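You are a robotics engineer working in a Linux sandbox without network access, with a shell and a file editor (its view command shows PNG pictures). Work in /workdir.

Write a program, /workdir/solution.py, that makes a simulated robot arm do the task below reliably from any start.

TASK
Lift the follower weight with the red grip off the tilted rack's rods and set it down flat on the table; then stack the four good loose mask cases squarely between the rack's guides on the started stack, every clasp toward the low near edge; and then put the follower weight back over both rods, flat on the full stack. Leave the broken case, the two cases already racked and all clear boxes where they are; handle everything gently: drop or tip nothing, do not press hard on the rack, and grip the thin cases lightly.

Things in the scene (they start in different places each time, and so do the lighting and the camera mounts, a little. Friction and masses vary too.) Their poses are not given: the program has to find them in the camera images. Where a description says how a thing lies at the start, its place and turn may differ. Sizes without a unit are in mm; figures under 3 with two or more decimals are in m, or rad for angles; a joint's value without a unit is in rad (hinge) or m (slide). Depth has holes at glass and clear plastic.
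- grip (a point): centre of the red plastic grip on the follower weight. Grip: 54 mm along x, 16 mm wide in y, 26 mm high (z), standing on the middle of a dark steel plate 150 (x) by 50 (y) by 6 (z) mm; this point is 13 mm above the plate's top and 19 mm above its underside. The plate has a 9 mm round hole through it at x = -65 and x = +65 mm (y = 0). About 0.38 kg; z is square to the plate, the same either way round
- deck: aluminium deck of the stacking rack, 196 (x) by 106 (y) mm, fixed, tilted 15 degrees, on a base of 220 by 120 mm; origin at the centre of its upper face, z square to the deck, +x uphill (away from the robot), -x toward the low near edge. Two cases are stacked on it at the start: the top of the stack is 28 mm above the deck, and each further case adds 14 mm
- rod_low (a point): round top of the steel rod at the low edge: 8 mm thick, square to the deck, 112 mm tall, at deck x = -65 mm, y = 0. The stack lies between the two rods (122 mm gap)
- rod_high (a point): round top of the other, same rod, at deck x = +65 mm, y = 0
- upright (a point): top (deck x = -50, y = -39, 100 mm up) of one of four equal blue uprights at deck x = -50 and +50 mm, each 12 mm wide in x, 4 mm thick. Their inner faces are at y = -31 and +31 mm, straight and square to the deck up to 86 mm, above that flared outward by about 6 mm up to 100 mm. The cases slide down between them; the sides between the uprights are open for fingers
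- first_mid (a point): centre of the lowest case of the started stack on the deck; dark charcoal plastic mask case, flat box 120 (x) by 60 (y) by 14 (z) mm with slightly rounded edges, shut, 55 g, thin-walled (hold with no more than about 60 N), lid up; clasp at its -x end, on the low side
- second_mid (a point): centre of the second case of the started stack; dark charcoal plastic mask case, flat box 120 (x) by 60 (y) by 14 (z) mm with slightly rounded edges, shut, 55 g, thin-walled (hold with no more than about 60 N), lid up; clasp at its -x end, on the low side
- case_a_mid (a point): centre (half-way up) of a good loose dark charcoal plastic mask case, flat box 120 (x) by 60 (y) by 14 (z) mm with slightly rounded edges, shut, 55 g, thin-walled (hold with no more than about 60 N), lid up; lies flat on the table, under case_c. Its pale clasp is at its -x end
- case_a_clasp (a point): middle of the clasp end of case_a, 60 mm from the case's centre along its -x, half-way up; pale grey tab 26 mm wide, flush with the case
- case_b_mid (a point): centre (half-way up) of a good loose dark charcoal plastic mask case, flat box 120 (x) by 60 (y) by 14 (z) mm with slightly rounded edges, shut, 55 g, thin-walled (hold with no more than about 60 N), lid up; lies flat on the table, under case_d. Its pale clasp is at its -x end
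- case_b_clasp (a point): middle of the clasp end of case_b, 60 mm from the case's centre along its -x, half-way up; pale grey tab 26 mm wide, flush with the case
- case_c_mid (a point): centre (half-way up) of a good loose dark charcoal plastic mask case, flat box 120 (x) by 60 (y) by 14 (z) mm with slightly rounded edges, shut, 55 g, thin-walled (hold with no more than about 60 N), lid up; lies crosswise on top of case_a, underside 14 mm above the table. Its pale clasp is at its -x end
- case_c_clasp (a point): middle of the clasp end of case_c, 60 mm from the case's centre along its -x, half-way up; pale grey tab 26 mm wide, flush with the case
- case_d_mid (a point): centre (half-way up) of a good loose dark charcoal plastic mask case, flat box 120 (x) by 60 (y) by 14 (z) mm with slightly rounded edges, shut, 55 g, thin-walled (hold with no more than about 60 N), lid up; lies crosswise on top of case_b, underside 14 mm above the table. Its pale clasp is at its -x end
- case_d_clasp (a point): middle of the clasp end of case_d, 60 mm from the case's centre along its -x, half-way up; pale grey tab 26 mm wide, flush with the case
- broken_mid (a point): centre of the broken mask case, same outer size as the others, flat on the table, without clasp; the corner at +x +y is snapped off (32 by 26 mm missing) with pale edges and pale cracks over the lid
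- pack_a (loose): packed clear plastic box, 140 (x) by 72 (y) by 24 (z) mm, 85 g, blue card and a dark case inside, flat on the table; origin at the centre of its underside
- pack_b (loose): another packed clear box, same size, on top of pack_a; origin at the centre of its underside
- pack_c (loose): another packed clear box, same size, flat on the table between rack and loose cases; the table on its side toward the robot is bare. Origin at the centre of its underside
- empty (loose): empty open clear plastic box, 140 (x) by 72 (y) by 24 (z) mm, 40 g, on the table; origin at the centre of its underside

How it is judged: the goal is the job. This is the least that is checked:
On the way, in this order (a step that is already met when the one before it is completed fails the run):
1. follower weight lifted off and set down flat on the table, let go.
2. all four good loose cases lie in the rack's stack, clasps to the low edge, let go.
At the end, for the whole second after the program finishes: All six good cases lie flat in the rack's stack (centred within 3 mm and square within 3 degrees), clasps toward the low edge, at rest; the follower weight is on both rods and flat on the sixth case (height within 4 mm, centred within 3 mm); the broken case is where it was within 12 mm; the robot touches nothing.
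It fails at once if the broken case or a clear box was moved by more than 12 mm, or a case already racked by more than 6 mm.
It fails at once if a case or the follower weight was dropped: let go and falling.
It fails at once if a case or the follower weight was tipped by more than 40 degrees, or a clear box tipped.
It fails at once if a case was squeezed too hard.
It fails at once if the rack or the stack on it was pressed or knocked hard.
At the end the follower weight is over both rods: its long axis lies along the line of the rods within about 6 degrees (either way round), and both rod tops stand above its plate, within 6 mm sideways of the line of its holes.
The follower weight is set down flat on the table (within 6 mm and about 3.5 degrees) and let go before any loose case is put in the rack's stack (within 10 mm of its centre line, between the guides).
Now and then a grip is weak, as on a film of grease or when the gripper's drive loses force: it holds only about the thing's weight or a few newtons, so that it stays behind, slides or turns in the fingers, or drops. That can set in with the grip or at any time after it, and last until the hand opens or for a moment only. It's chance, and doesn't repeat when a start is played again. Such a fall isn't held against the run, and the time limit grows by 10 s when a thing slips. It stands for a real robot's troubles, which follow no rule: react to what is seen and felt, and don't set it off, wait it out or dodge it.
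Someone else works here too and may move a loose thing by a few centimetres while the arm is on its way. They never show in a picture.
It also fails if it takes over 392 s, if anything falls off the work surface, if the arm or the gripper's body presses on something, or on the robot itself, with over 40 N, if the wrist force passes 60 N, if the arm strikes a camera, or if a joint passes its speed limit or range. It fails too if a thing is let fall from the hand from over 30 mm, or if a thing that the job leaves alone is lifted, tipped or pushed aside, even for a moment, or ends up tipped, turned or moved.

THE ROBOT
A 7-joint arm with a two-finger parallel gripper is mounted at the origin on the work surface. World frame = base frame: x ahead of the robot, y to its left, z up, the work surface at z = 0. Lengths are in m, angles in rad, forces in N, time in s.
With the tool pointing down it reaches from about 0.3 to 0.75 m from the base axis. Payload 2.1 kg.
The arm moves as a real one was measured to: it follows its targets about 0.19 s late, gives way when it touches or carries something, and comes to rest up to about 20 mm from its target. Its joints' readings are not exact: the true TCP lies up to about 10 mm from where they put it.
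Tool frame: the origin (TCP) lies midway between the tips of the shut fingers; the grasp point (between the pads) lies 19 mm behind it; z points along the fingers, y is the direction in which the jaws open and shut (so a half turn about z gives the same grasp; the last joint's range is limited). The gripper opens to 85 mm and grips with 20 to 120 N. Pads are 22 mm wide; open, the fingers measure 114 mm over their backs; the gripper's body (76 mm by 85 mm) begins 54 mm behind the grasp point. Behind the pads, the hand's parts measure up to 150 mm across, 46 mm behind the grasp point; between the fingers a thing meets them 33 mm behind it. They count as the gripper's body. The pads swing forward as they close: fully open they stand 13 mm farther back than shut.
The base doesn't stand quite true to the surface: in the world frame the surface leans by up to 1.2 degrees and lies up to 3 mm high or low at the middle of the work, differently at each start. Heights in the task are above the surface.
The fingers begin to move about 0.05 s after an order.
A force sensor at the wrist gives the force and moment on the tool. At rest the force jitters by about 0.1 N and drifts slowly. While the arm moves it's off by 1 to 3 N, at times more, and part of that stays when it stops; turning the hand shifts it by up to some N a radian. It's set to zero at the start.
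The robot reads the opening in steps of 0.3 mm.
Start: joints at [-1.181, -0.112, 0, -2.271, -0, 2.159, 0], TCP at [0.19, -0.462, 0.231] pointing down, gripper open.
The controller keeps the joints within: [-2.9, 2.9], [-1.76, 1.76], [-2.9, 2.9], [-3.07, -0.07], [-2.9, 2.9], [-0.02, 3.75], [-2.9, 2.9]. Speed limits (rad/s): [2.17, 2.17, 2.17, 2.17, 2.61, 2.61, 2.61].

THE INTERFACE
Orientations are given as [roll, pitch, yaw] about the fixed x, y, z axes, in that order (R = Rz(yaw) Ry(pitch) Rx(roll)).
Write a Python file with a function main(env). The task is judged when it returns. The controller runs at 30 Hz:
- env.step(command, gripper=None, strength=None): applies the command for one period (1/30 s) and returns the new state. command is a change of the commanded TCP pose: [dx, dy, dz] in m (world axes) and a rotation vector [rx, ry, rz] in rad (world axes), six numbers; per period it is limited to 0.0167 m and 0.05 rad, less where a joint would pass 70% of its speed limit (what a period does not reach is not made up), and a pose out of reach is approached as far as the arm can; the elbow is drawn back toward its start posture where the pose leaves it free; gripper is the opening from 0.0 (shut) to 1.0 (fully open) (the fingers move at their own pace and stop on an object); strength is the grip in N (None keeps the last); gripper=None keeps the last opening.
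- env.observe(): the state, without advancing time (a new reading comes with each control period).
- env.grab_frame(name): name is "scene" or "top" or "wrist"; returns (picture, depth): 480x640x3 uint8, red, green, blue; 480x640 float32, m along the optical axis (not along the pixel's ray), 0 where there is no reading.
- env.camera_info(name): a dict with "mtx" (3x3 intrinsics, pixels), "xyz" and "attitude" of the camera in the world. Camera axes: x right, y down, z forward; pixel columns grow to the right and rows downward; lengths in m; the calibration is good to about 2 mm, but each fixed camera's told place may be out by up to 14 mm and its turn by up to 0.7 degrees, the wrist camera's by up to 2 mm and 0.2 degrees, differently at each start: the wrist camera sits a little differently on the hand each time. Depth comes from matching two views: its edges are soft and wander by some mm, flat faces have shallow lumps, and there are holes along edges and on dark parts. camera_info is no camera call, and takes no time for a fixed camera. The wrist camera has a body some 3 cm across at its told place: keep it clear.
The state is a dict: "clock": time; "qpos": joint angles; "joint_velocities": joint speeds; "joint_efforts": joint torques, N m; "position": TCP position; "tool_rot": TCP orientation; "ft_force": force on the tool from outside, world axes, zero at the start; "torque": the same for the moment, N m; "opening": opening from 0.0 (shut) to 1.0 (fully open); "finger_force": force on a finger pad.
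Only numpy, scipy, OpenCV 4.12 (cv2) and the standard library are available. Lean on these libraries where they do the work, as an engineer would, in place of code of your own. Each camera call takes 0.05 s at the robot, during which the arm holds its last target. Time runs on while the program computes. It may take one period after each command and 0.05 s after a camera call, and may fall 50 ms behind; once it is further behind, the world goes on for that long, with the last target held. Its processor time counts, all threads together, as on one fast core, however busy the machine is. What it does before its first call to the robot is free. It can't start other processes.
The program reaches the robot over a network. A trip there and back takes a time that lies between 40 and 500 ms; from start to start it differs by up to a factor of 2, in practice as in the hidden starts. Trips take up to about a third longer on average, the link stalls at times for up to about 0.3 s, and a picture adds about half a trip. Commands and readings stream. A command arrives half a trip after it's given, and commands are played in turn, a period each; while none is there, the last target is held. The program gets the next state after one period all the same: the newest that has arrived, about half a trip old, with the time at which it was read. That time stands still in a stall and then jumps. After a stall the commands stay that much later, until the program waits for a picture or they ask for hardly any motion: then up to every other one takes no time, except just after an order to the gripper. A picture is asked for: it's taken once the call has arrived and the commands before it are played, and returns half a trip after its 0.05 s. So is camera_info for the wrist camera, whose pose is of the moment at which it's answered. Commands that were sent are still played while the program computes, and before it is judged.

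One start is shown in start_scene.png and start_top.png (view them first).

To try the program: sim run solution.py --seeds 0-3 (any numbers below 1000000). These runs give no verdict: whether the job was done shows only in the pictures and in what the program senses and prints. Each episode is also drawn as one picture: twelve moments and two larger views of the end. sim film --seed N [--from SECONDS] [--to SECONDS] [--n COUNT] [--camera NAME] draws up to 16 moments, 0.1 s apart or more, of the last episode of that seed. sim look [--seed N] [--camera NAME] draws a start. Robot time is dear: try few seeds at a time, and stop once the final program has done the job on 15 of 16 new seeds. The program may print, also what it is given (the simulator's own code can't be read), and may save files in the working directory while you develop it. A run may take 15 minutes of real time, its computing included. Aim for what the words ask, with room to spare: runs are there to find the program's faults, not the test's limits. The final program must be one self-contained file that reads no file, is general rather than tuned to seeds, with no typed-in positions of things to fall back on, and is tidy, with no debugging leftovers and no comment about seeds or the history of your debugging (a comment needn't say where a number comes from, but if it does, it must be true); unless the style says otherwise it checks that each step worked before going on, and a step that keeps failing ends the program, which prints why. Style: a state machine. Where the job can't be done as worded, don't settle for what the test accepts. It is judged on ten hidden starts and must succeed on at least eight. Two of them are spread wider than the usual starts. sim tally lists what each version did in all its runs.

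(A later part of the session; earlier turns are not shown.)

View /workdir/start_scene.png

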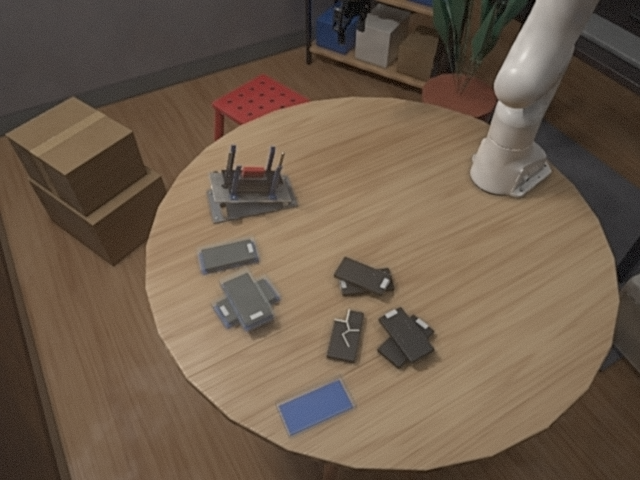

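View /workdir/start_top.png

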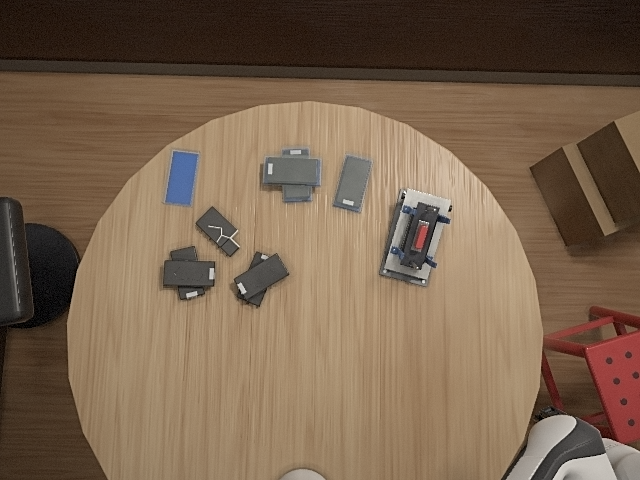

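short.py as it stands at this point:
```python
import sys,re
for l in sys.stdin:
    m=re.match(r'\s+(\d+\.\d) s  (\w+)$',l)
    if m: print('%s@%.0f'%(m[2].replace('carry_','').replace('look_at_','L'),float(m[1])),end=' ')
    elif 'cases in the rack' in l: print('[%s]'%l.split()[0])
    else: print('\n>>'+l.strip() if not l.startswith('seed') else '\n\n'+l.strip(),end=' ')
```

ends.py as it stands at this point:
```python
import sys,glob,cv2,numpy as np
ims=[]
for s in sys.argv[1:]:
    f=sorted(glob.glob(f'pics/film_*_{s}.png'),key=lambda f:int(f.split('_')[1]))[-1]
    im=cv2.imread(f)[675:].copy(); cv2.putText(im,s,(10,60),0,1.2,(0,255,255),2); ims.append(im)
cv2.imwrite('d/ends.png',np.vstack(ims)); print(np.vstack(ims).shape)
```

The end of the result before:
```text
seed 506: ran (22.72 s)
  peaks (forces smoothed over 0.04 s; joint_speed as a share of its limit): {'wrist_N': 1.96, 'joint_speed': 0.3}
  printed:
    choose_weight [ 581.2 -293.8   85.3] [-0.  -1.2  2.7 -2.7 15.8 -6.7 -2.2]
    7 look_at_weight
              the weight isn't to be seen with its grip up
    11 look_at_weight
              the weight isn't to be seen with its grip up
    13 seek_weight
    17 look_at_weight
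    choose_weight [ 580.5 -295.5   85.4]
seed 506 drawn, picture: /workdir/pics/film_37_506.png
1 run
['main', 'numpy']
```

```bash
cd /workdir && md5sum solution.py && for r in 108-111 112-115; do sim run solution.py --seeds $r > o$r.txt 2>&1; python3 short.py < o$r.txt; done; python3 ends.py 108 109 110 111; cp d/ends.png d/e1.png; python3 ends.py 112 113 114 115; cp d/ends.png d/e2.png; sim tally | tail -1
```

View /workdir/d/e1.png

View /workdir/d/e2.png

```text
4d52de14dcce4a22a97b1c2c047b0513  solution.py


seed 108: ran (171.56 s, 0.07 s of it while the program computed) 
>>peaks (forces smoothed over 0.04 s; joint_speed as a share of its limit): {'wrist_N': 5.87, 'joint_speed': 0.61} 
>>printed: survey@0 locate_rack@0 choose_weight@8 approach@8 grip@13 lift@14 to_table@18 set_down@21 Lweight@27 check_stack@29 [2]
choose_case@32 Lcase@32 approach@36 grip@41 lift@42 to_rack@44 line_up@47 insert@50 check_stack@57 [3]
choose_case@60 Lcase@60 approach@64 grip@69 lift@70 to_rack@72 line_up@74 insert@77 check_stack@84 [4]
choose_case@87 Lcase@87 approach@92 grip@98 lift@99 to_rack@100 line_up@104 insert@108 check_stack@114 [5]
choose_case@117 Lcase@117 approach@121 grip@127 lift@128 to_rack@129 line_up@132 insert@136 check_stack@141 [6]
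Lweight@144 choose_weight@147 approach@147 grip@154 lift@155 to_rack@156 line_up@159 insert@162 Lweight@168 
>>Done: six cases are stacked and the follower weight lies on them. 

seed 109: ran (205.62 s, 0.08 s of it while the program computed) 
>>peaks (forces smoothed over 0.04 s; joint_speed as a share of its limit): {'wrist_N': 5.89, 'joint_speed': 0.52} 
>>printed: survey@0 locate_rack@0 choose_weight@8 approach@8 grip@13 lift@14 to_table@18 set_down@21 Lweight@26 check_stack@28 [2]
choose_case@31 Lcase@31 approach@34 grip@39 lift@40 to_rack@42 line_up@44 insert@47 check_stack@53 [3]
choose_case@57 Lcase@57 approach@61 grip@68 lift@69 to_table@70 set_down@72 Lcase@77 approach@82 grip@89 lift@90 to_rack@91 line_up@95 insert@98 check_stack@104 [4]
choose_case@107 Lcase@107 approach@111 grip@116 lift@117 to_rack@119 line_up@122 insert@125 check_stack@131 [5]
choose_case@134 Lcase@134 approach@137 grip@142 lift@143 to_table@145 set_down@147 Lcase@152 approach@157 grip@162 lift@163 to_rack@165 line_up@168 insert@171 check_stack@176 [6]
Lweight@179 choose_weight@182 approach@182 grip@187 lift@188 to_rack@189 line_up@191 insert@196 Lweight@202 
>>Done: six cases are stacked and the follower weight lies on them. 

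seed 110: ran (204.1 s) 
>>peaks (forces smoothed over 0.04 s; joint_speed as a share of its limit): {'wrist_N': 6.19, 'joint_speed': 0.49} 
>>printed: survey@0 locate_rack@0 choose_weight@8 approach@8 grip@14 lift@15 to_table@19 set_down@22 Lweight@27 check_stack@29 [2]
choose_case@32 Lcase@32 approach@37 grip@42 lift@43 to_rack@45 line_up@49 insert@52 check_stack@59 [3]
choose_case@62 Lcase@62 approach@66 grip@71 lift@72 lost@74 
>>the case slipped out of the fingers Lcase@75 approach@76 grip@82 lift@83 to_rack@85 line_up@88 insert@91 check_stack@97 [4]
choose_case@100 Lcase@100 approach@104 grip@110 lift@110 to_rack@112 line_up@115 insert@118 check_stack@124 [5]
choose_case@127 Lcase@127 approach@132 grip@139 lift@140 to_table@141 set_down@143 Lcase@149 approach@154 grip@159 lift@160 to_rack@162 line_up@166 insert@169 check_stack@174 [6]
Lweight@177 choose_weight@180 approach@180 grip@185 lift@186 to_rack@188 line_up@190 insert@194 Lweight@200 
>>Done: six cases are stacked and the follower weight lies on them. 

seed 111: ran (218.32 s, 0.1 s of it while the program computed) 
>>peaks (forces smoothed over 0.04 s; joint_speed as a share of its limit): {'wrist_N': 5.35, 'joint_speed': 0.57} 
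>>printed: survey@0 locate_rack@0 choose_weight@8 approach@8 grip@13 lift@14 to_table@18 set_down@21 Lweight@27 check_stack@29 [2]
choose_case@32 Lcase@32 approach@37 grip@42 lift@43 to_rack@45 line_up@49 insert@52 check_stack@59 [3]
choose_case@62 Lcase@62 approach@67 grip@73 lift@74 to_rack@76 line_up@80 insert@83 check_stack@90 [4]
choose_case@93 Lcase@93 approach@98 grip@105 lift@106 to_table@108 set_down@110 Lcase@115 approach@120 grip@127 lift@128 to_rack@130 line_up@134 insert@140 check_stack@146 [5]
choose_case@149 Lcase@149 approach@153 grip@162 lift@163 lost@164 
>>the case slipped out of the fingers Lcase@165 approach@167 grip@172 lift@173 to_rack@175 line_up@178 insert@183 check_stack@188 [6]
Lweight@191 choose_weight@194 approach@194 grip@200 lift@201 to_rack@202 line_up@205 insert@209 Lweight@214 
>>Done: six cases are stacked and the follower weight lies on them. 

seed 108 drawn, picture: /workdir/pics/film_41_108.png 

seed 109 drawn, picture: /workdir/pics/film_41_109.png 

seed 110 drawn, picture: /workdir/pics/film_41_110.png 

seed 111 drawn, picture: /workdir/pics/film_41_111.png 
>>4 run 

seed 112: ran (193.23 s, 0.1 s of it while the program computed) 
>>peaks (forces smoothed over 0.04 s; joint_speed as a share of its limit): {'wrist_N': 5.45, 'joint_speed': 0.54} 
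>>printed: survey@0 locate_rack@0 choose_weight@8 approach@8 grip@13 lift@14 to_table@18 set_down@21 Lweight@26 check_stack@29 [2]
choose_case@32 Lcase@32 approach@35 grip@41 lift@42 to_rack@43 line_up@46 insert@49 check_stack@56 [3]
choose_case@59 Lcase@59 approach@63 grip@68 lift@69 to_rack@71 line_up@75 insert@78 check_stack@84 [4]
choose_case@87 Lcase@87 approach@91 grip@97 lift@98 to_table@99 set_down@101 Lcase@106 approach@112 grip@118 lift@119 to_rack@120 line_up@125 insert@128 check_stack@134 [5]
choose_case@137 Lcase@137 approach@142 grip@147 lift@148 to_rack@150 line_up@153 insert@156 check_stack@162 [6]
Lweight@164 choose_weight@167 approach@167 grip@174 lift@175 to_rack@176 line_up@179 insert@184 Lweight@189 
>>Done: six cases are stacked and the follower weight lies on them. 

seed 113: ran (180.93 s, 0.17 s of it while the program computed) 
>>peaks (forces smoothed over 0.04 s; joint_speed as a share of its limit): {'wrist_N': 5.65, 'joint_speed': 0.5} 
>>printed: survey@0 locate_rack@0 choose_weight@7 approach@7 grip@12 lift@13 to_table@17 set_down@20 Lweight@24 check_stack@26 [2]
choose_case@29 Lcase@29 approach@33 grip@38 lift@39 to_rack@40 line_up@44 insert@46 check_stack@53 [3]
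choose_case@56 Lcase@56 approach@60 grip@65 lift@66 to_rack@67 line_up@70 insert@73 check_stack@79 [4]
choose_case@82 Lcase@82 approach@86 grip@91 lift@92 to_table@93 set_down@95 Lcase@100 approach@105 grip@112 lift@112 to_rack@114 line_up@118 insert@120 check_stack@126 [5]
choose_case@129 Lcase@129 approach@134 grip@139 lift@140 to_rack@141 line_up@146 insert@148 check_stack@153 [6]
Lweight@156 choose_weight@158 approach@158 grip@163 lift@164 to_rack@166 line_up@168 insert@172 Lweight@177 
>>Done: six cases are stacked and the follower weight lies on them. 

seed 114: ran (173.19 s, 0.24 s of it while the program computed) 
>>peaks (forces smoothed over 0.04 s; joint_speed as a share of its limit): {'wrist_N': 5.76, 'joint_speed': 0.44} 
>>printed: survey@0 locate_rack@0 choose_weight@8 approach@8 grip@13 lift@14 to_table@19 set_down@22 Lweight@27 check_stack@29 [2]
choose_case@32 Lcase@32 approach@36 grip@42 lift@43 to_rack@44 line_up@48 insert@51 check_stack@58 [3]
choose_case@61 Lcase@61 approach@66 grip@72 lift@72 to_rack@74 line_up@78 insert@81 check_stack@88 [4]
choose_case@91 Lcase@91 approach@95 grip@100 lift@101 to_rack@103 line_up@106 insert@109 check_stack@115 [5]
choose_case@118 Lcase@118 approach@122 grip@128 lift@129 to_rack@130 line_up@134 insert@136 check_stack@142 [6]
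Lweight@145 choose_weight@148 approach@148 grip@153 lift@154 to_rack@156 line_up@158 insert@164 Lweight@169 
>>Done: six cases are stacked and the follower weight lies on them. 

seed 115: ran (207.96 s, 0.22 s of it while the program computed) 
>>peaks (forces smoothed over 0.04 s; joint_speed as a share of its limit): {'wrist_N': 5.49, 'joint_speed': 0.57} 
>>printed: survey@0 locate_rack@0 choose_weight@8 approach@8 grip@13 lift@14 to_table@18 set_down@21 Lweight@26 check_stack@28 [2]
choose_case@31 Lcase@31 approach@35 grip@40 lift@41 to_table@43 set_down@45 Lcase@50 approach@55 grip@61 lift@62 to_rack@63 line_up@67 insert@70 check_stack@76 [3]
choose_case@80 Lcase@80 approach@84 grip@90 lift@91 
>>the case didn't come up cleanly put_back@92 Lcase@97 approach@99 grip@105 lift@106 to_rack@108 line_up@112 insert@115 check_stack@121 [4]
choose_case@124 Lcase@124 approach@129 grip@135 lift@136 to_rack@138 line_up@142 insert@145 check_stack@151 [5]
choose_case@154 Lcase@154 approach@157 grip@163 lift@164 to_rack@166 line_up@169 insert@172 check_stack@177 [6]
Lweight@180 choose_weight@183 approach@183 grip@190 lift@190 to_rack@192 line_up@195 insert@199 Lweight@204 
>>Done: six cases are stacked and the follower weight lies on them. 

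seed 112 drawn, picture: /workdir/pics/film_45_112.png 

seed 113 drawn, picture: /workdir/pics/film_45_113.png 

seed 114 drawn, picture: /workdir/pics/film_45_114.png 

seed 115 drawn, picture: /workdir/pics/film_45_115.png 
>>4 run (1800, 1200, 3)
(1800, 1200, 3)
version 15, solution.py as it stands: 8 runs, on seeds 108-115; peak wrist force 6 N, highest fall 0 mm, largest shift of a thing to be left alone 0 mm
```

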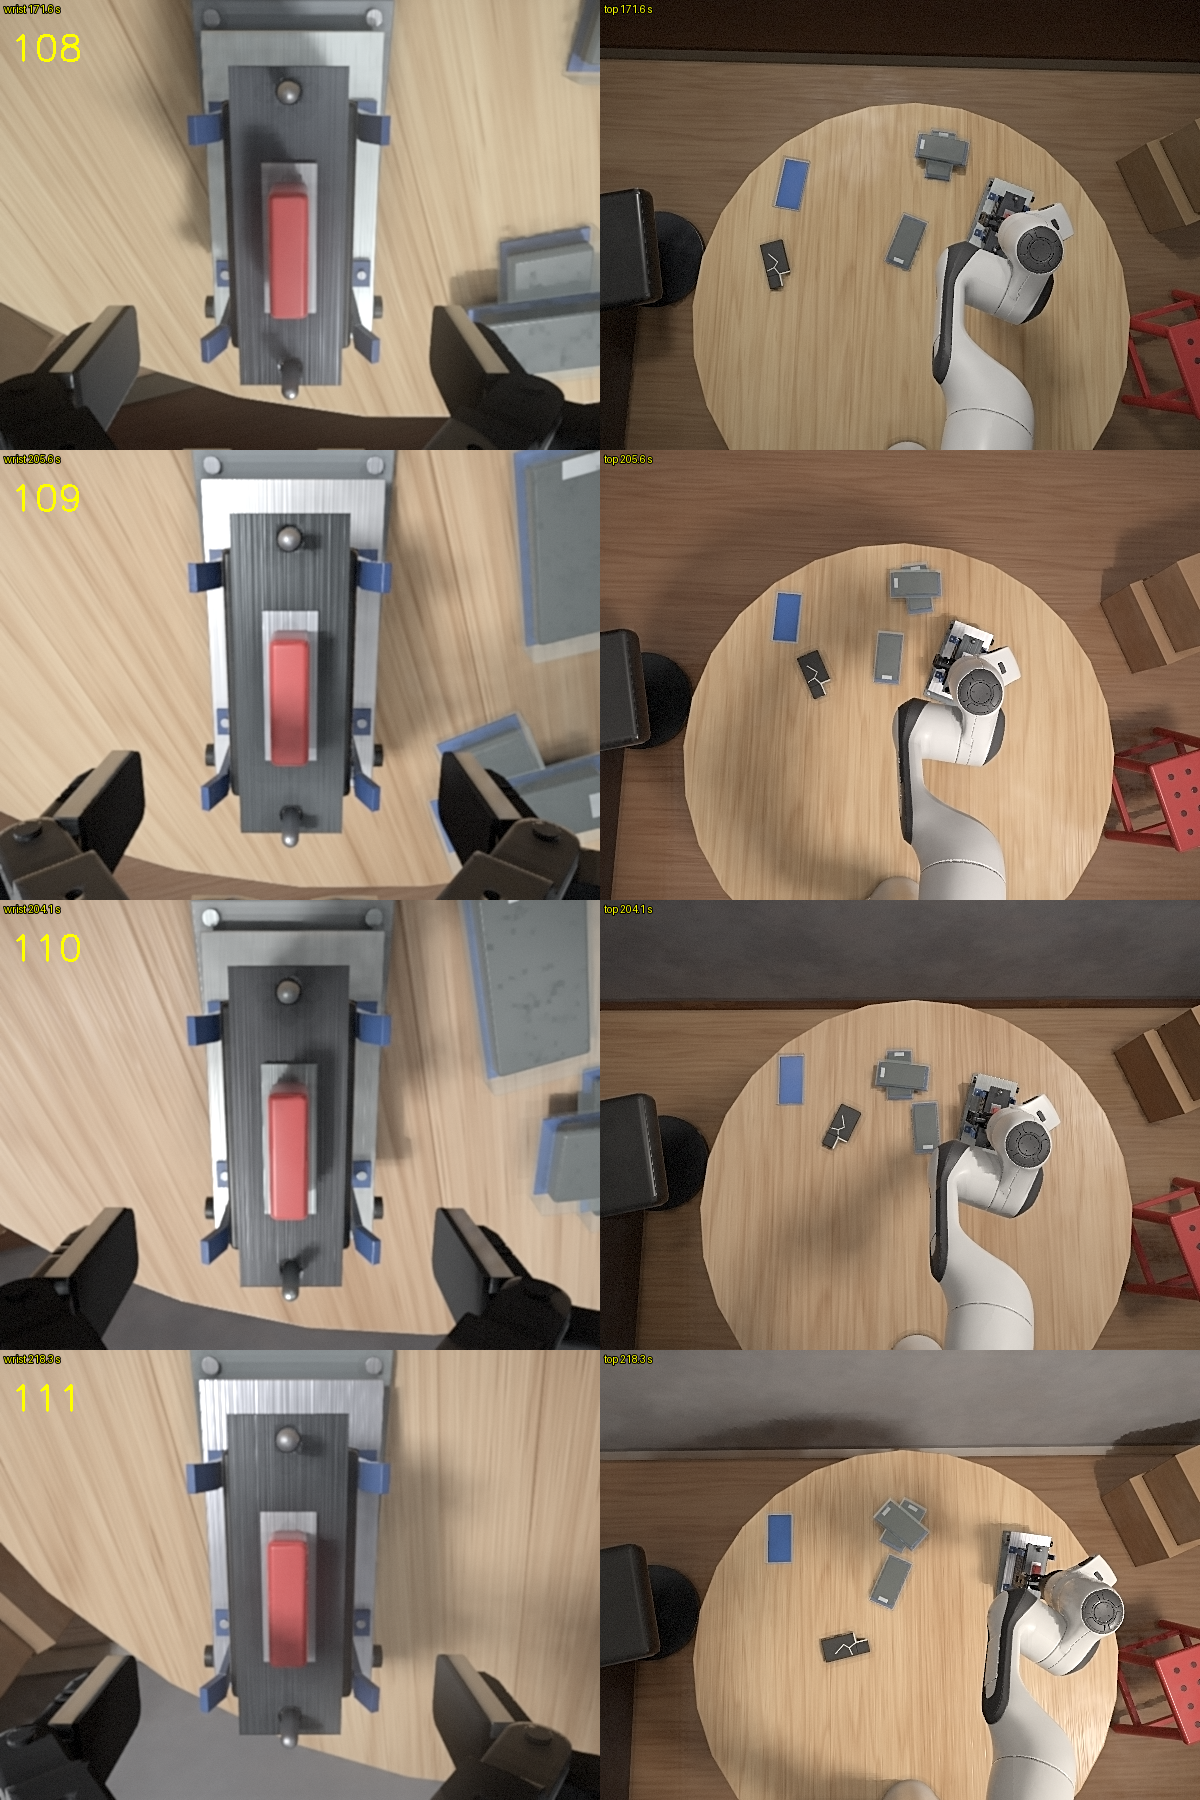

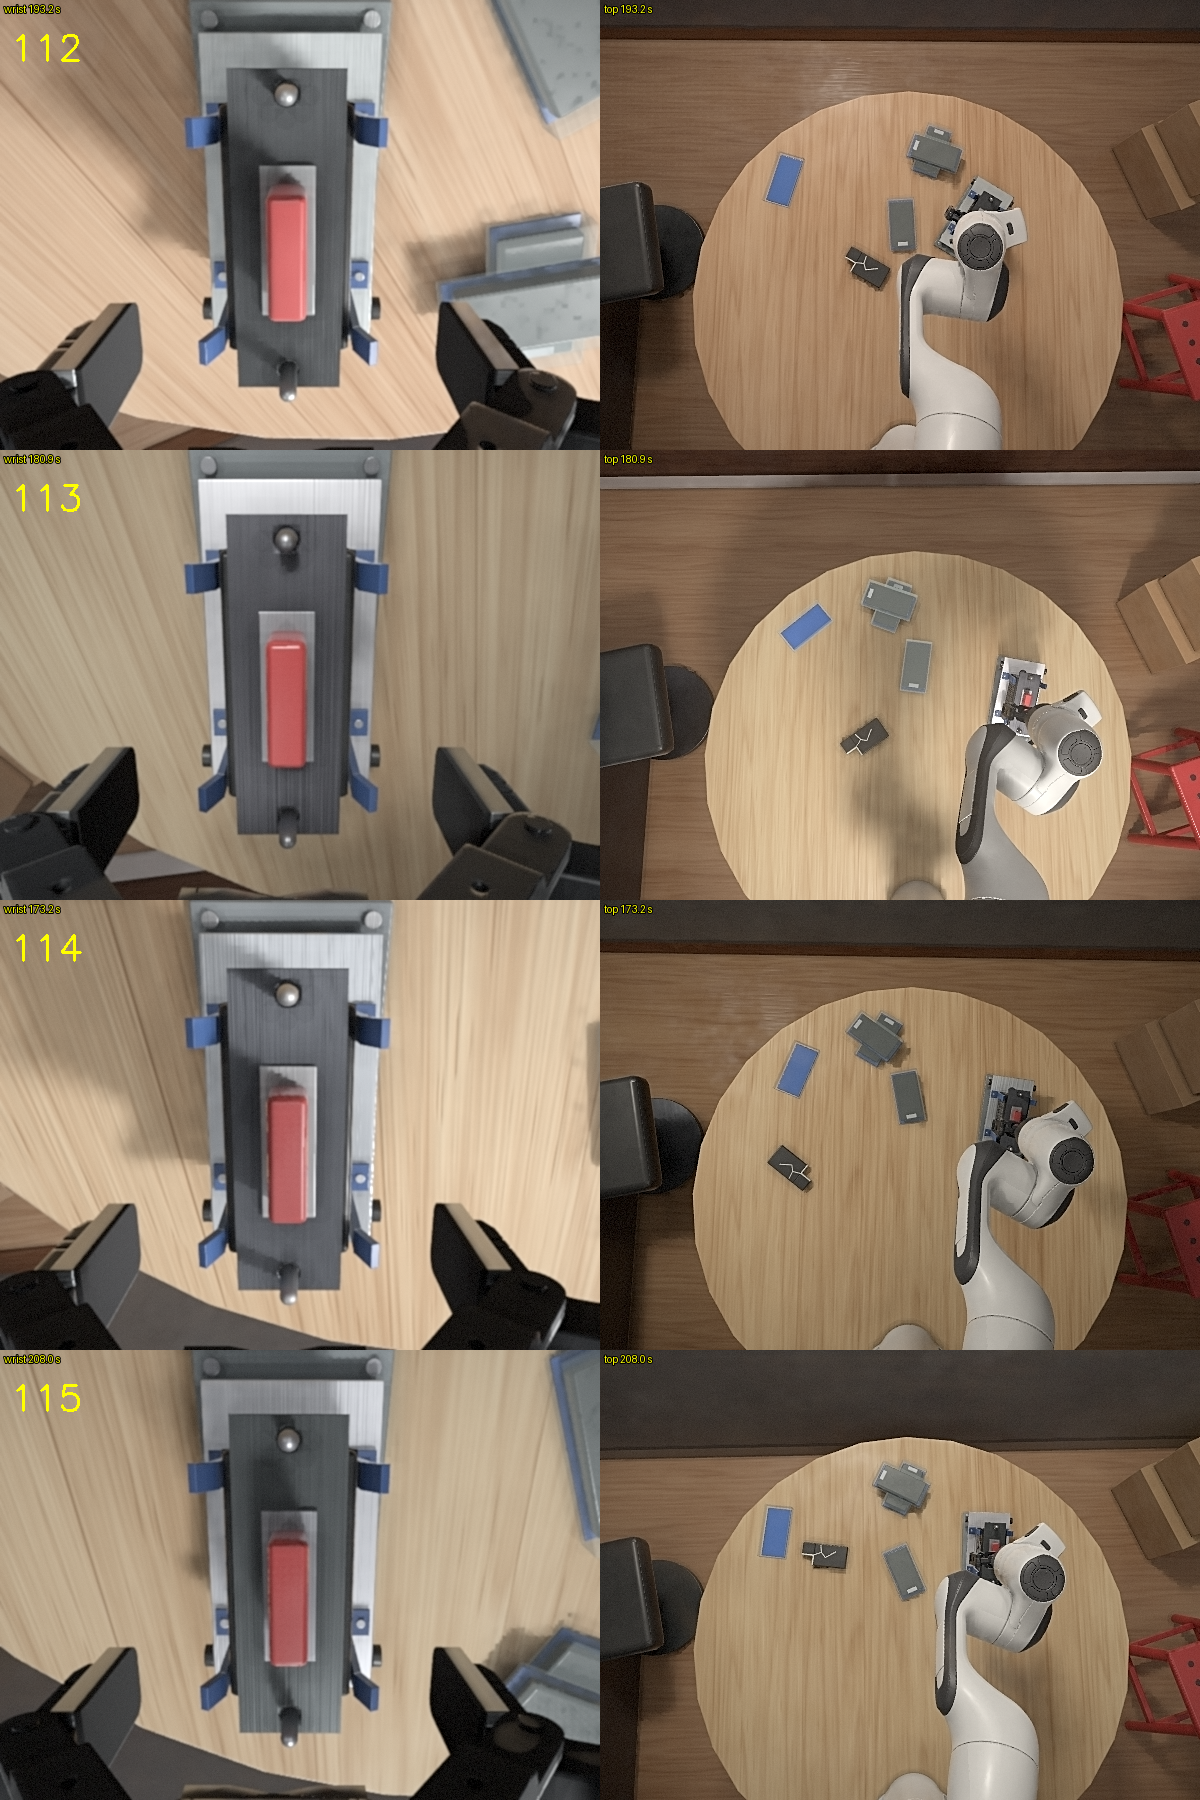

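```bash
cd /workdir && for r in 116-119 120-123; do sim run solution.py --seeds $r > o$r.txt 2>&1; python3 short.py < o$r.txt; done; python3 ends.py 116 117 118 119; cp d/ends.png d/e1.png; python3 ends.py 120 121 122 123; cp d/ends.png d/e2.png; sim tally; md5sum solution.py
```

View /workdir/d/e1.png

View /workdir/d/e2.png

```text


seed 116: ran (197.02 s, 0.23 s of it while the program computed) 
>>peaks (forces smoothed over 0.04 s; joint_speed as a share of its limit): {'wrist_N': 7.07, 'joint_speed': 0.59} 
>>printed: survey@0 locate_rack@0 choose_weight@7 approach@7 grip@12 lift@13 to_table@17 set_down@20 Lweight@25 check_stack@26 [2]
choose_case@29 Lcase@29 approach@32 grip@38 lift@39 to_table@40 set_down@42 Lcase@47 approach@49 grip@54 lift@55 to_rack@56 line_up@60 insert@62 check_stack@68 [3]
choose_case@72 Lcase@72 approach@76 grip@80 lift@81 to_rack@83 line_up@86 insert@89 check_stack@96 [4]
choose_case@99 Lcase@99 approach@103 grip@108 lift@109 to_rack@111 line_up@114 insert@117 check_stack@123 [5]
choose_case@126 Lcase@126 approach@129 grip@134 lift@135 to_table@137 set_down@139 Lcase@144 approach@149 grip@154 lift@155 to_rack@156 line_up@160 insert@163 check_stack@169 [6]
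Lweight@171 choose_weight@174 approach@174 grip@179 lift@180 to_rack@181 line_up@183 insert@188 Lweight@193 
>>Done: six cases are stacked and the follower weight lies on them. 

seed 117: ran (228.07 s, 0.15 s of it while the program computed) 
>>peaks (forces smoothed over 0.04 s; joint_speed as a share of its limit): {'wrist_N': 5.4, 'joint_speed': 0.51} 
>>printed: survey@0 locate_rack@0 choose_weight@7 approach@7 grip@12 lift@13 to_table@17 set_down@20 Lweight@25 check_stack@27 [2]
choose_case@30 Lcase@30 approach@34 grip@39 lift@40 lost@41 
>>the case slipped out of the fingers Lcase@42 approach@44 grip@50 lift@51 to_rack@52 line_up@57 insert@59 check_stack@66 [3]
choose_case@69 Lcase@69 approach@73 grip@78 lift@79 to_rack@80 line_up@84 insert@87 check_stack@93 [4]
choose_case@96 Lcase@96 approach@100 grip@105 lift@105 to_table@107 set_down@109 Lcase@114 approach@119 grip@124 lift@125 to_rack@126 line_up@130 insert@132 check_stack@138 [5]
choose_case@141 Lcase@141 approach@146 grip@151 lift@152 to_table@153 set_down@155 Lcase@160 approach@165 grip@170 lift@171 
>>the case didn't come up cleanly put_back@173 Lcase@176 approach@178 grip@185 lift@186 to_rack@187 line_up@192 insert@194 check_stack@200 [6]
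Lweight@203 choose_weight@206 approach@206 grip@212 lift@213 to_rack@214 line_up@217 insert@219 Lweight@224 
>>Done: six cases are stacked and the follower weight lies on them. 

seed 118: ran (194.72 s, 0.23 s of it while the program computed) 
>>peaks (forces smoothed over 0.04 s; joint_speed as a share of its limit): {'wrist_N': 5.46, 'joint_speed': 0.47} 
>>printed: survey@0 locate_rack@0 choose_weight@8 approach@8 grip@14 lift@15 to_table@19 set_down@22 Lweight@28 check_stack@29 [2]
choose_case@32 Lcase@32 approach@38 grip@43 lift@44 to_rack@46 line_up@50 insert@53 check_stack@60 [3]
choose_case@63 Lcase@63 approach@67 grip@73 lift@74 to_table@76 set_down@78 Lcase@83 approach@88 grip@94 lift@95 to_rack@97 line_up@102 insert@105 check_stack@111 [4]
choose_case@114 Lcase@114 approach@118 grip@124 lift@124 to_rack@126 line_up@129 insert@132 check_stack@138 [5]
choose_case@141 Lcase@141 approach@146 grip@151 lift@152 to_rack@154 line_up@158 insert@160 check_stack@166 [6]
Lweight@169 choose_weight@172 approach@172 grip@177 lift@178 to_rack@180 line_up@182 insert@185 Lweight@191 
>>Done: six cases are stacked and the follower weight lies on them. 

seed 119: ran (181.38 s, 0.34 s of it while the program computed) 
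>>peaks (forces smoothed over 0.04 s; joint_speed as a share of its limit): {'wrist_N': 5.57, 'joint_speed': 0.41} 
>>printed: survey@0 locate_rack@0 choose_weight@8 approach@8 grip@13 lift@14 to_table@18 set_down@20 Lweight@26 check_stack@28 [2]
choose_case@30 Lcase@30 approach@34 grip@39 lift@40 to_rack@42 line_up@44 insert@47 check_stack@54 [3]
choose_case@57 Lcase@57 approach@61 grip@66 lift@67 to_rack@68 line_up@72 insert@74 check_stack@80 [4]
choose_case@84 Lcase@84 approach@87 grip@92 lift@93 to_rack@95 line_up@98 insert@101 check_stack@107 [5]
choose_case@110 Lcase@110 approach@114 grip@119 lift@120 to_table@121 set_down@123 Lcase@128 approach@133 grip@138 lift@139 to_rack@141 line_up@144 insert@147 check_stack@153 [6]
Lweight@155 choose_weight@158 approach@158 grip@163 lift@164 to_rack@165 line_up@168 insert@172 Lweight@178 
>>Done: six cases are stacked and the follower weight lies on them. 

seed 116 drawn, picture: /workdir/pics/film_49_116.png 

seed 117 drawn, picture: /workdir/pics/film_49_117.png 

seed 118 drawn, picture: /workdir/pics/film_49_118.png 

seed 119 drawn, picture: /workdir/pics/film_49_119.png 
>>4 run 

seed 120: ran (162.96 s, 0.05 s of it while the program computed) 
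>>peaks (forces smoothed over 0.04 s; joint_speed as a share of its limit): {'wrist_N': 5.64, 'joint_speed': 0.41} 
>>printed: survey@0 locate_rack@0 choose_weight@7 approach@7 grip@12 lift@13 to_table@17 set_down@20 Lweight@25 check_stack@27 [2]
choose_case@30 Lcase@30 approach@35 grip@40 lift@41 to_rack@43 line_up@47 insert@50 check_stack@56 [3]
choose_case@60 Lcase@60 approach@63 grip@68 lift@69 to_rack@71 line_up@74 insert@76 check_stack@83 [4]
choose_case@86 Lcase@86 approach@89 grip@94 lift@95 to_rack@97 line_up@100 insert@102 check_stack@108 [5]
choose_case@111 Lcase@111 approach@115 grip@120 lift@121 to_rack@122 line_up@126 insert@129 check_stack@134 [6]
Lweight@137 choose_weight@139 approach@139 grip@144 lift@145 to_rack@147 line_up@149 insert@154 Lweight@159 
>>Done: six cases are stacked and the follower weight lies on them. 

seed 121: ran (207.05 s, 0.17 s of it while the program computed) 
>>peaks (forces smoothed over 0.04 s; joint_speed as a share of its limit): {'wrist_N': 5.44, 'joint_speed': 0.64} 
>>printed: survey@0 locate_rack@0 choose_weight@7 approach@7 grip@12 lift@13 to_table@17 set_down@20 Lweight@25 check_stack@27 [2]
choose_case@29 Lcase@29 approach@33 grip@38 lift@39 to_rack@41 line_up@44 insert@46 check_stack@53 [3]
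choose_case@56 Lcase@56 approach@60 grip@69 lift@70 to_table@72 set_down@73 Lcase@78 approach@83 grip@88 lift@89 to_rack@91 line_up@95 insert@98 check_stack@104 [4]
choose_case@107 Lcase@107 approach@111 grip@116 lift@117 to_table@118 set_down@120 Lcase@126 approach@131 grip@136 lift@137 to_rack@139 line_up@142 insert@145 check_stack@151 [5]
choose_case@154 Lcase@154 approach@158 grip@163 lift@164 to_rack@166 line_up@170 insert@173 check_stack@178 [6]
Lweight@181 choose_weight@184 approach@184 grip@189 lift@190 to_rack@191 line_up@193 insert@198 Lweight@203 
>>Done: six cases are stacked and the follower weight lies on them. 

seed 122: ran (177.02 s, 0.11 s of it while the program computed) 
>>peaks (forces smoothed over 0.04 s; joint_speed as a share of its limit): {'wrist_N': 5.88, 'joint_speed': 0.61} 
>>printed: survey@0 locate_rack@0 choose_weight@7 approach@7 grip@13 lift@14 to_table@18 set_down@21 Lweight@26 check_stack@28 [2]
choose_case@31 Lcase@31 approach@34 grip@40 lift@41 to_rack@42 line_up@45 insert@48 check_stack@55 [3]
choose_case@58 Lcase@58 approach@62 grip@67 lift@68 to_rack@69 line_up@72 insert@75 check_stack@81 [4]
choose_case@84 Lcase@84 approach@88 grip@94 lift@94 
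>>the case didn't come up cleanly put_back@96 Lcase@100 approach@102 grip@107 lift@108 to_rack@110 line_up@113 insert@116 check_stack@122 [5]
choose_case@125 Lcase@125 approach@129 grip@134 lift@135 to_rack@136 line_up@140 insert@142 check_stack@148 [6]
Lweight@151 choose_weight@154 approach@154 grip@159 lift@160 to_rack@162 line_up@164 insert@168 Lweight@173 
>>Done: six cases are stacked and the follower weight lies on them. 

seed 123: ran (169.76 s, 0.06 s of it while the program computed) 
>>peaks (forces smoothed over 0.04 s; joint_speed as a share of its limit): {'wrist_N': 5.95, 'joint_speed': 0.4} 
>>printed: survey@0 locate_rack@0 choose_weight@8 approach@8 grip@13 lift@14 to_table@18 set_down@21 Lweight@26 check_stack@28 [2]
choose_case@31 Lcase@31 approach@35 grip@41 lift@42 to_rack@44 line_up@47 insert@50 check_stack@56 [3]
choose_case@60 Lcase@60 approach@65 grip@70 lift@71 to_rack@73 line_up@77 insert@80 check_stack@86 [4]
choose_case@89 Lcase@89 approach@94 grip@99 lift@100 to_rack@101 line_up@106 insert@109 check_stack@114 [5]
choose_case@117 Lcase@117 approach@121 grip@126 lift@127 to_rack@129 line_up@132 insert@135 check_stack@140 [6]
Lweight@143 choose_weight@146 approach@146 grip@151 lift@152 to_rack@153 line_up@156 insert@160 Lweight@166 
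>>Done: six cases are stacked and the follower weight lies on them. 

seed 120 drawn, picture: /workdir/pics/film_53_120.png 

seed 121 drawn, picture: /workdir/pics/film_53_121.png 

seed 122 drawn, picture: /workdir/pics/film_53_122.png 

seed 123 drawn, picture: /workdir/pics/film_53_123.png 
>>4 run (1800, 1200, 3)
(1800, 1200, 3)
versions 1-3: 9 runs
version 4, dev.py: 2 runs, on seeds 0-1; peak wrist force 8 N, highest fall 0 mm, largest shift of a thing to be left alone 0 mm
version 5, dev.py: 4 runs, on seeds 2-5; peak wrist force 7 N, highest fall 0 mm, largest shift of a thing to be left alone 0 mm
version 6, devA.py: 2 runs, on seeds 6-7; peak wrist force 6 N, highest fall 49 mm, largest shift of a thing to be left alone 0 mm
version 7, devB.py: 2 runs, on seeds 8-9; peak wrist force 8 N, highest fall 38 mm, largest shift of a thing to be left alone 0 mm
version 8, devB.py: 2 runs, on seeds 8-9; peak wrist force 11 N, highest fall 40 mm, largest shift of a thing to be left alone 14 mm
version 9, devA.py: 2 runs, on seeds 6-7; peak wrist force 6 N, highest fall 94 mm, largest shift of a thing to be left alone 1 mm
version 10, devB.py: 2 runs, on seeds 9,12; peak wrist force 7 N, highest fall 104 mm, largest shift of a thing to be left alone 5 mm
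version 11, devA.py: 2 runs, on seeds 10-11; peak wrist force 9 N, highest fall 0 mm, largest shift of a thing to be left alone 0 mm
version 12, solution.py: 8 runs, on seeds 100-107; peak wrist force 6 N, highest fall 0 mm, largest shift of a thing to be left alone 0 mm
version 13, devG.py: 1 runs, on seeds 106; peak wrist force 1 N, highest fall 0 mm, largest shift of a thing to be left alone 0 mm
version 14, devG.py: 1 runs, on seeds 506; peak wrist force 2 N, highest fall 0 mm, largest shift of a thing to be left alone 0 mm
version 15, solution.py as it stands: 16 runs, on seeds 108-123; peak wrist force 7 N, highest fall 0 mm, largest shift of a thing to be left alone 0 mm
4d52de14dcce4a22a97b1c2c047b0513  solution.py
```

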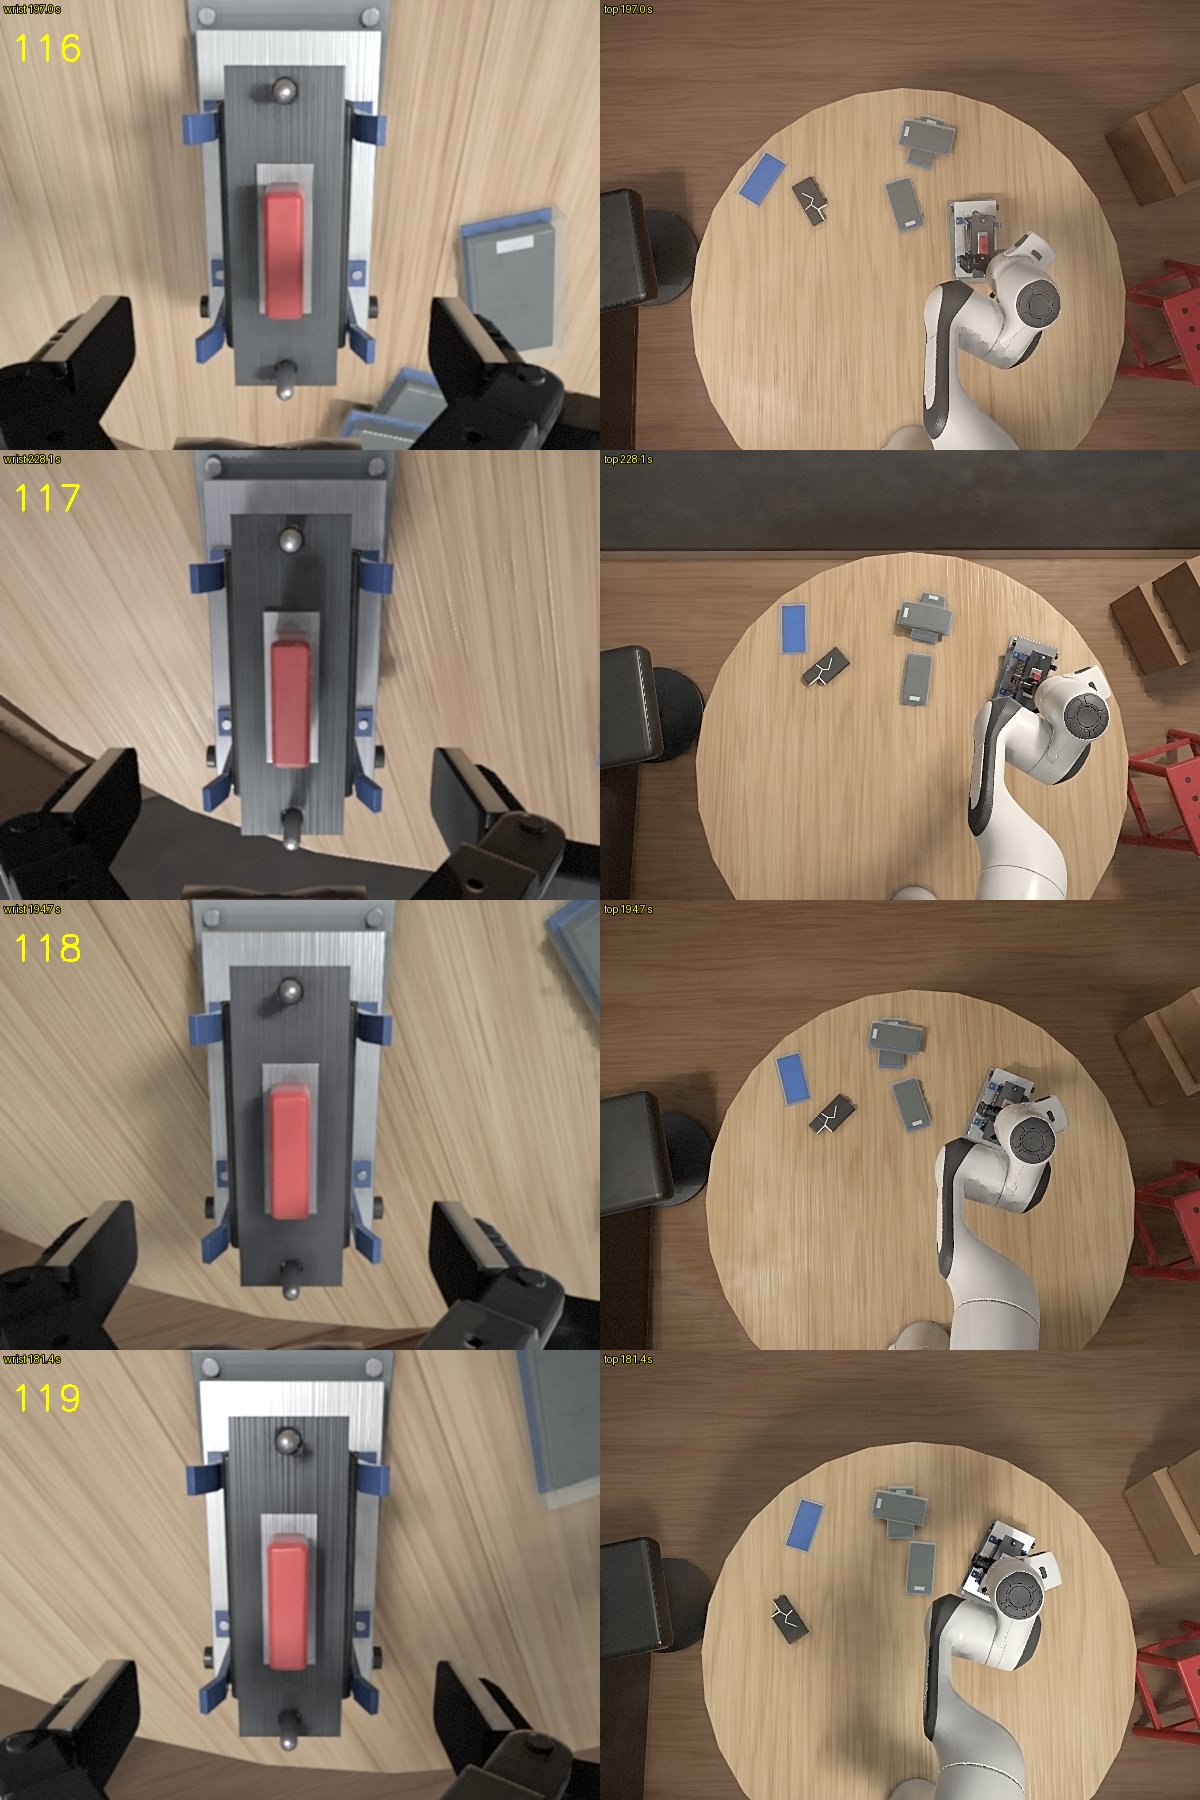

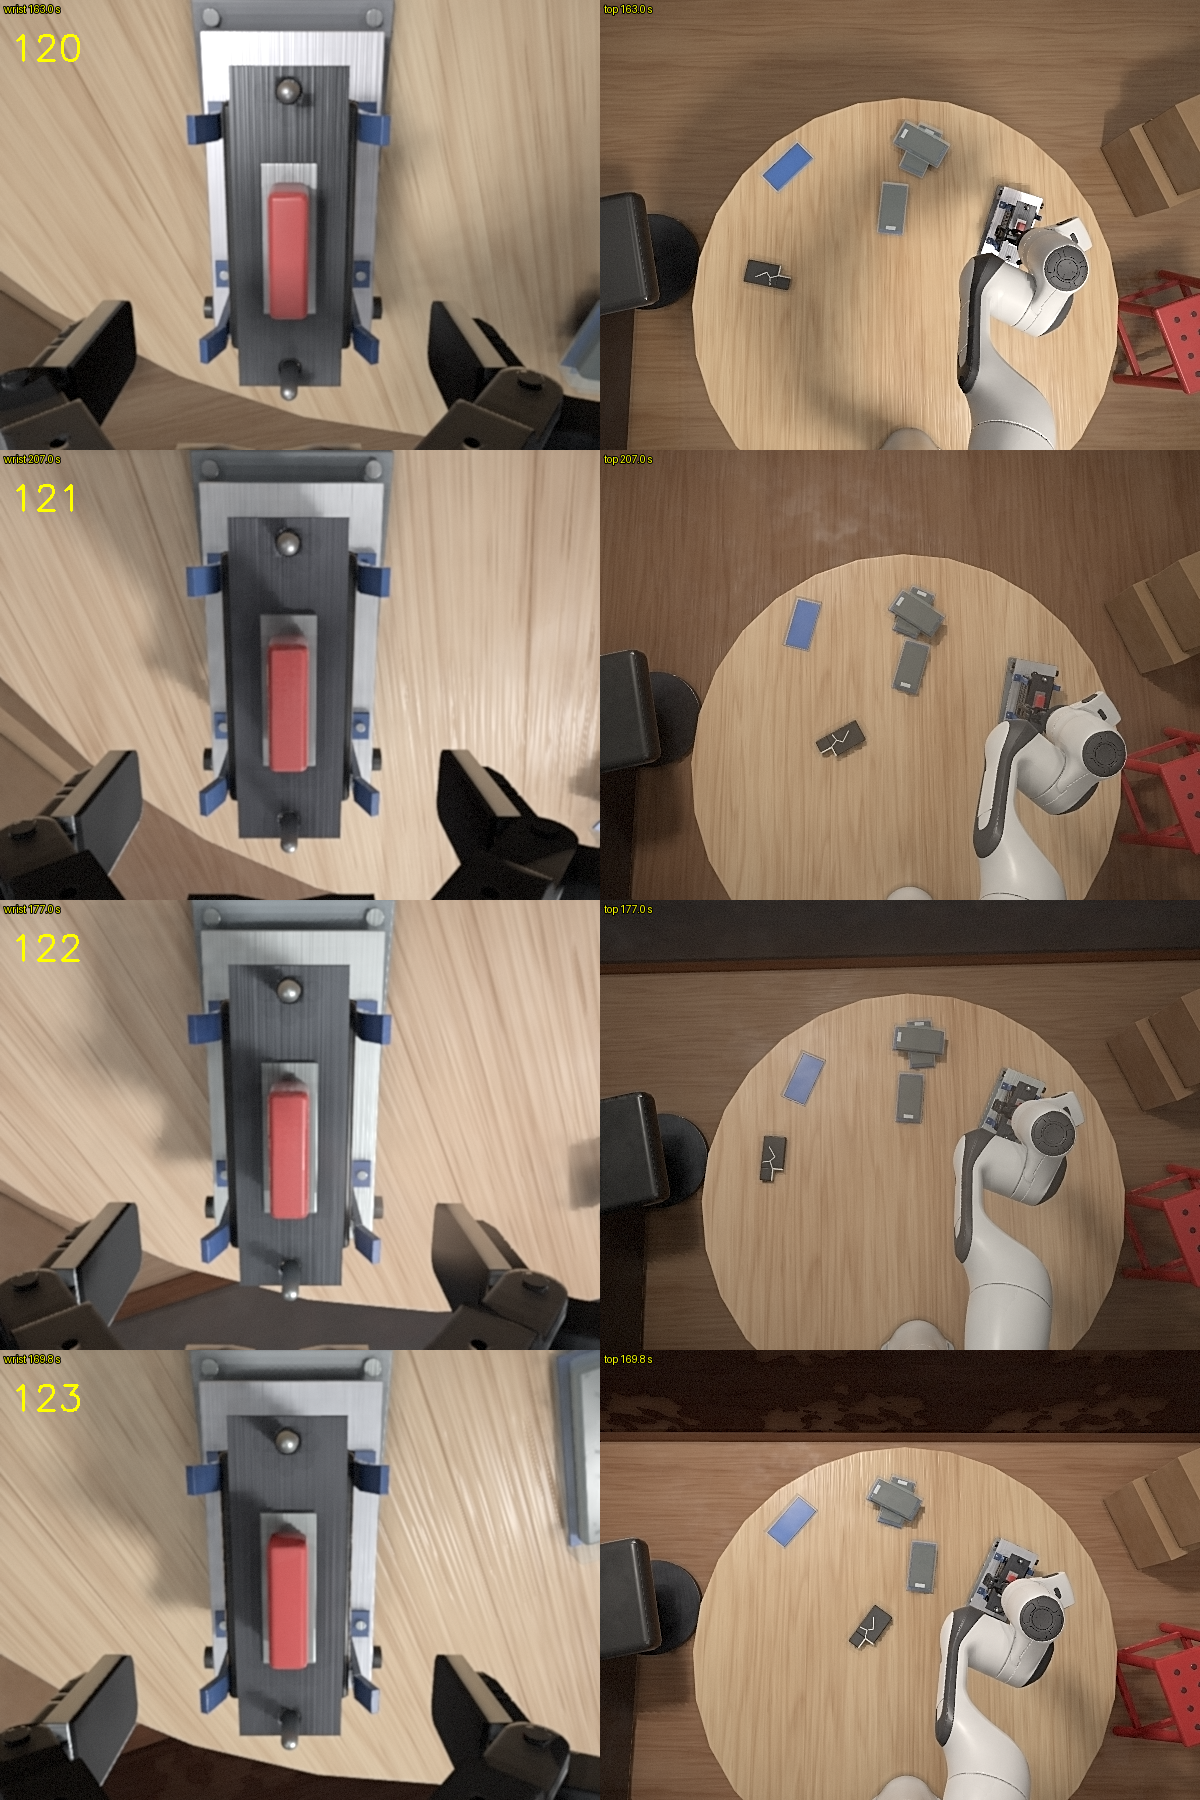

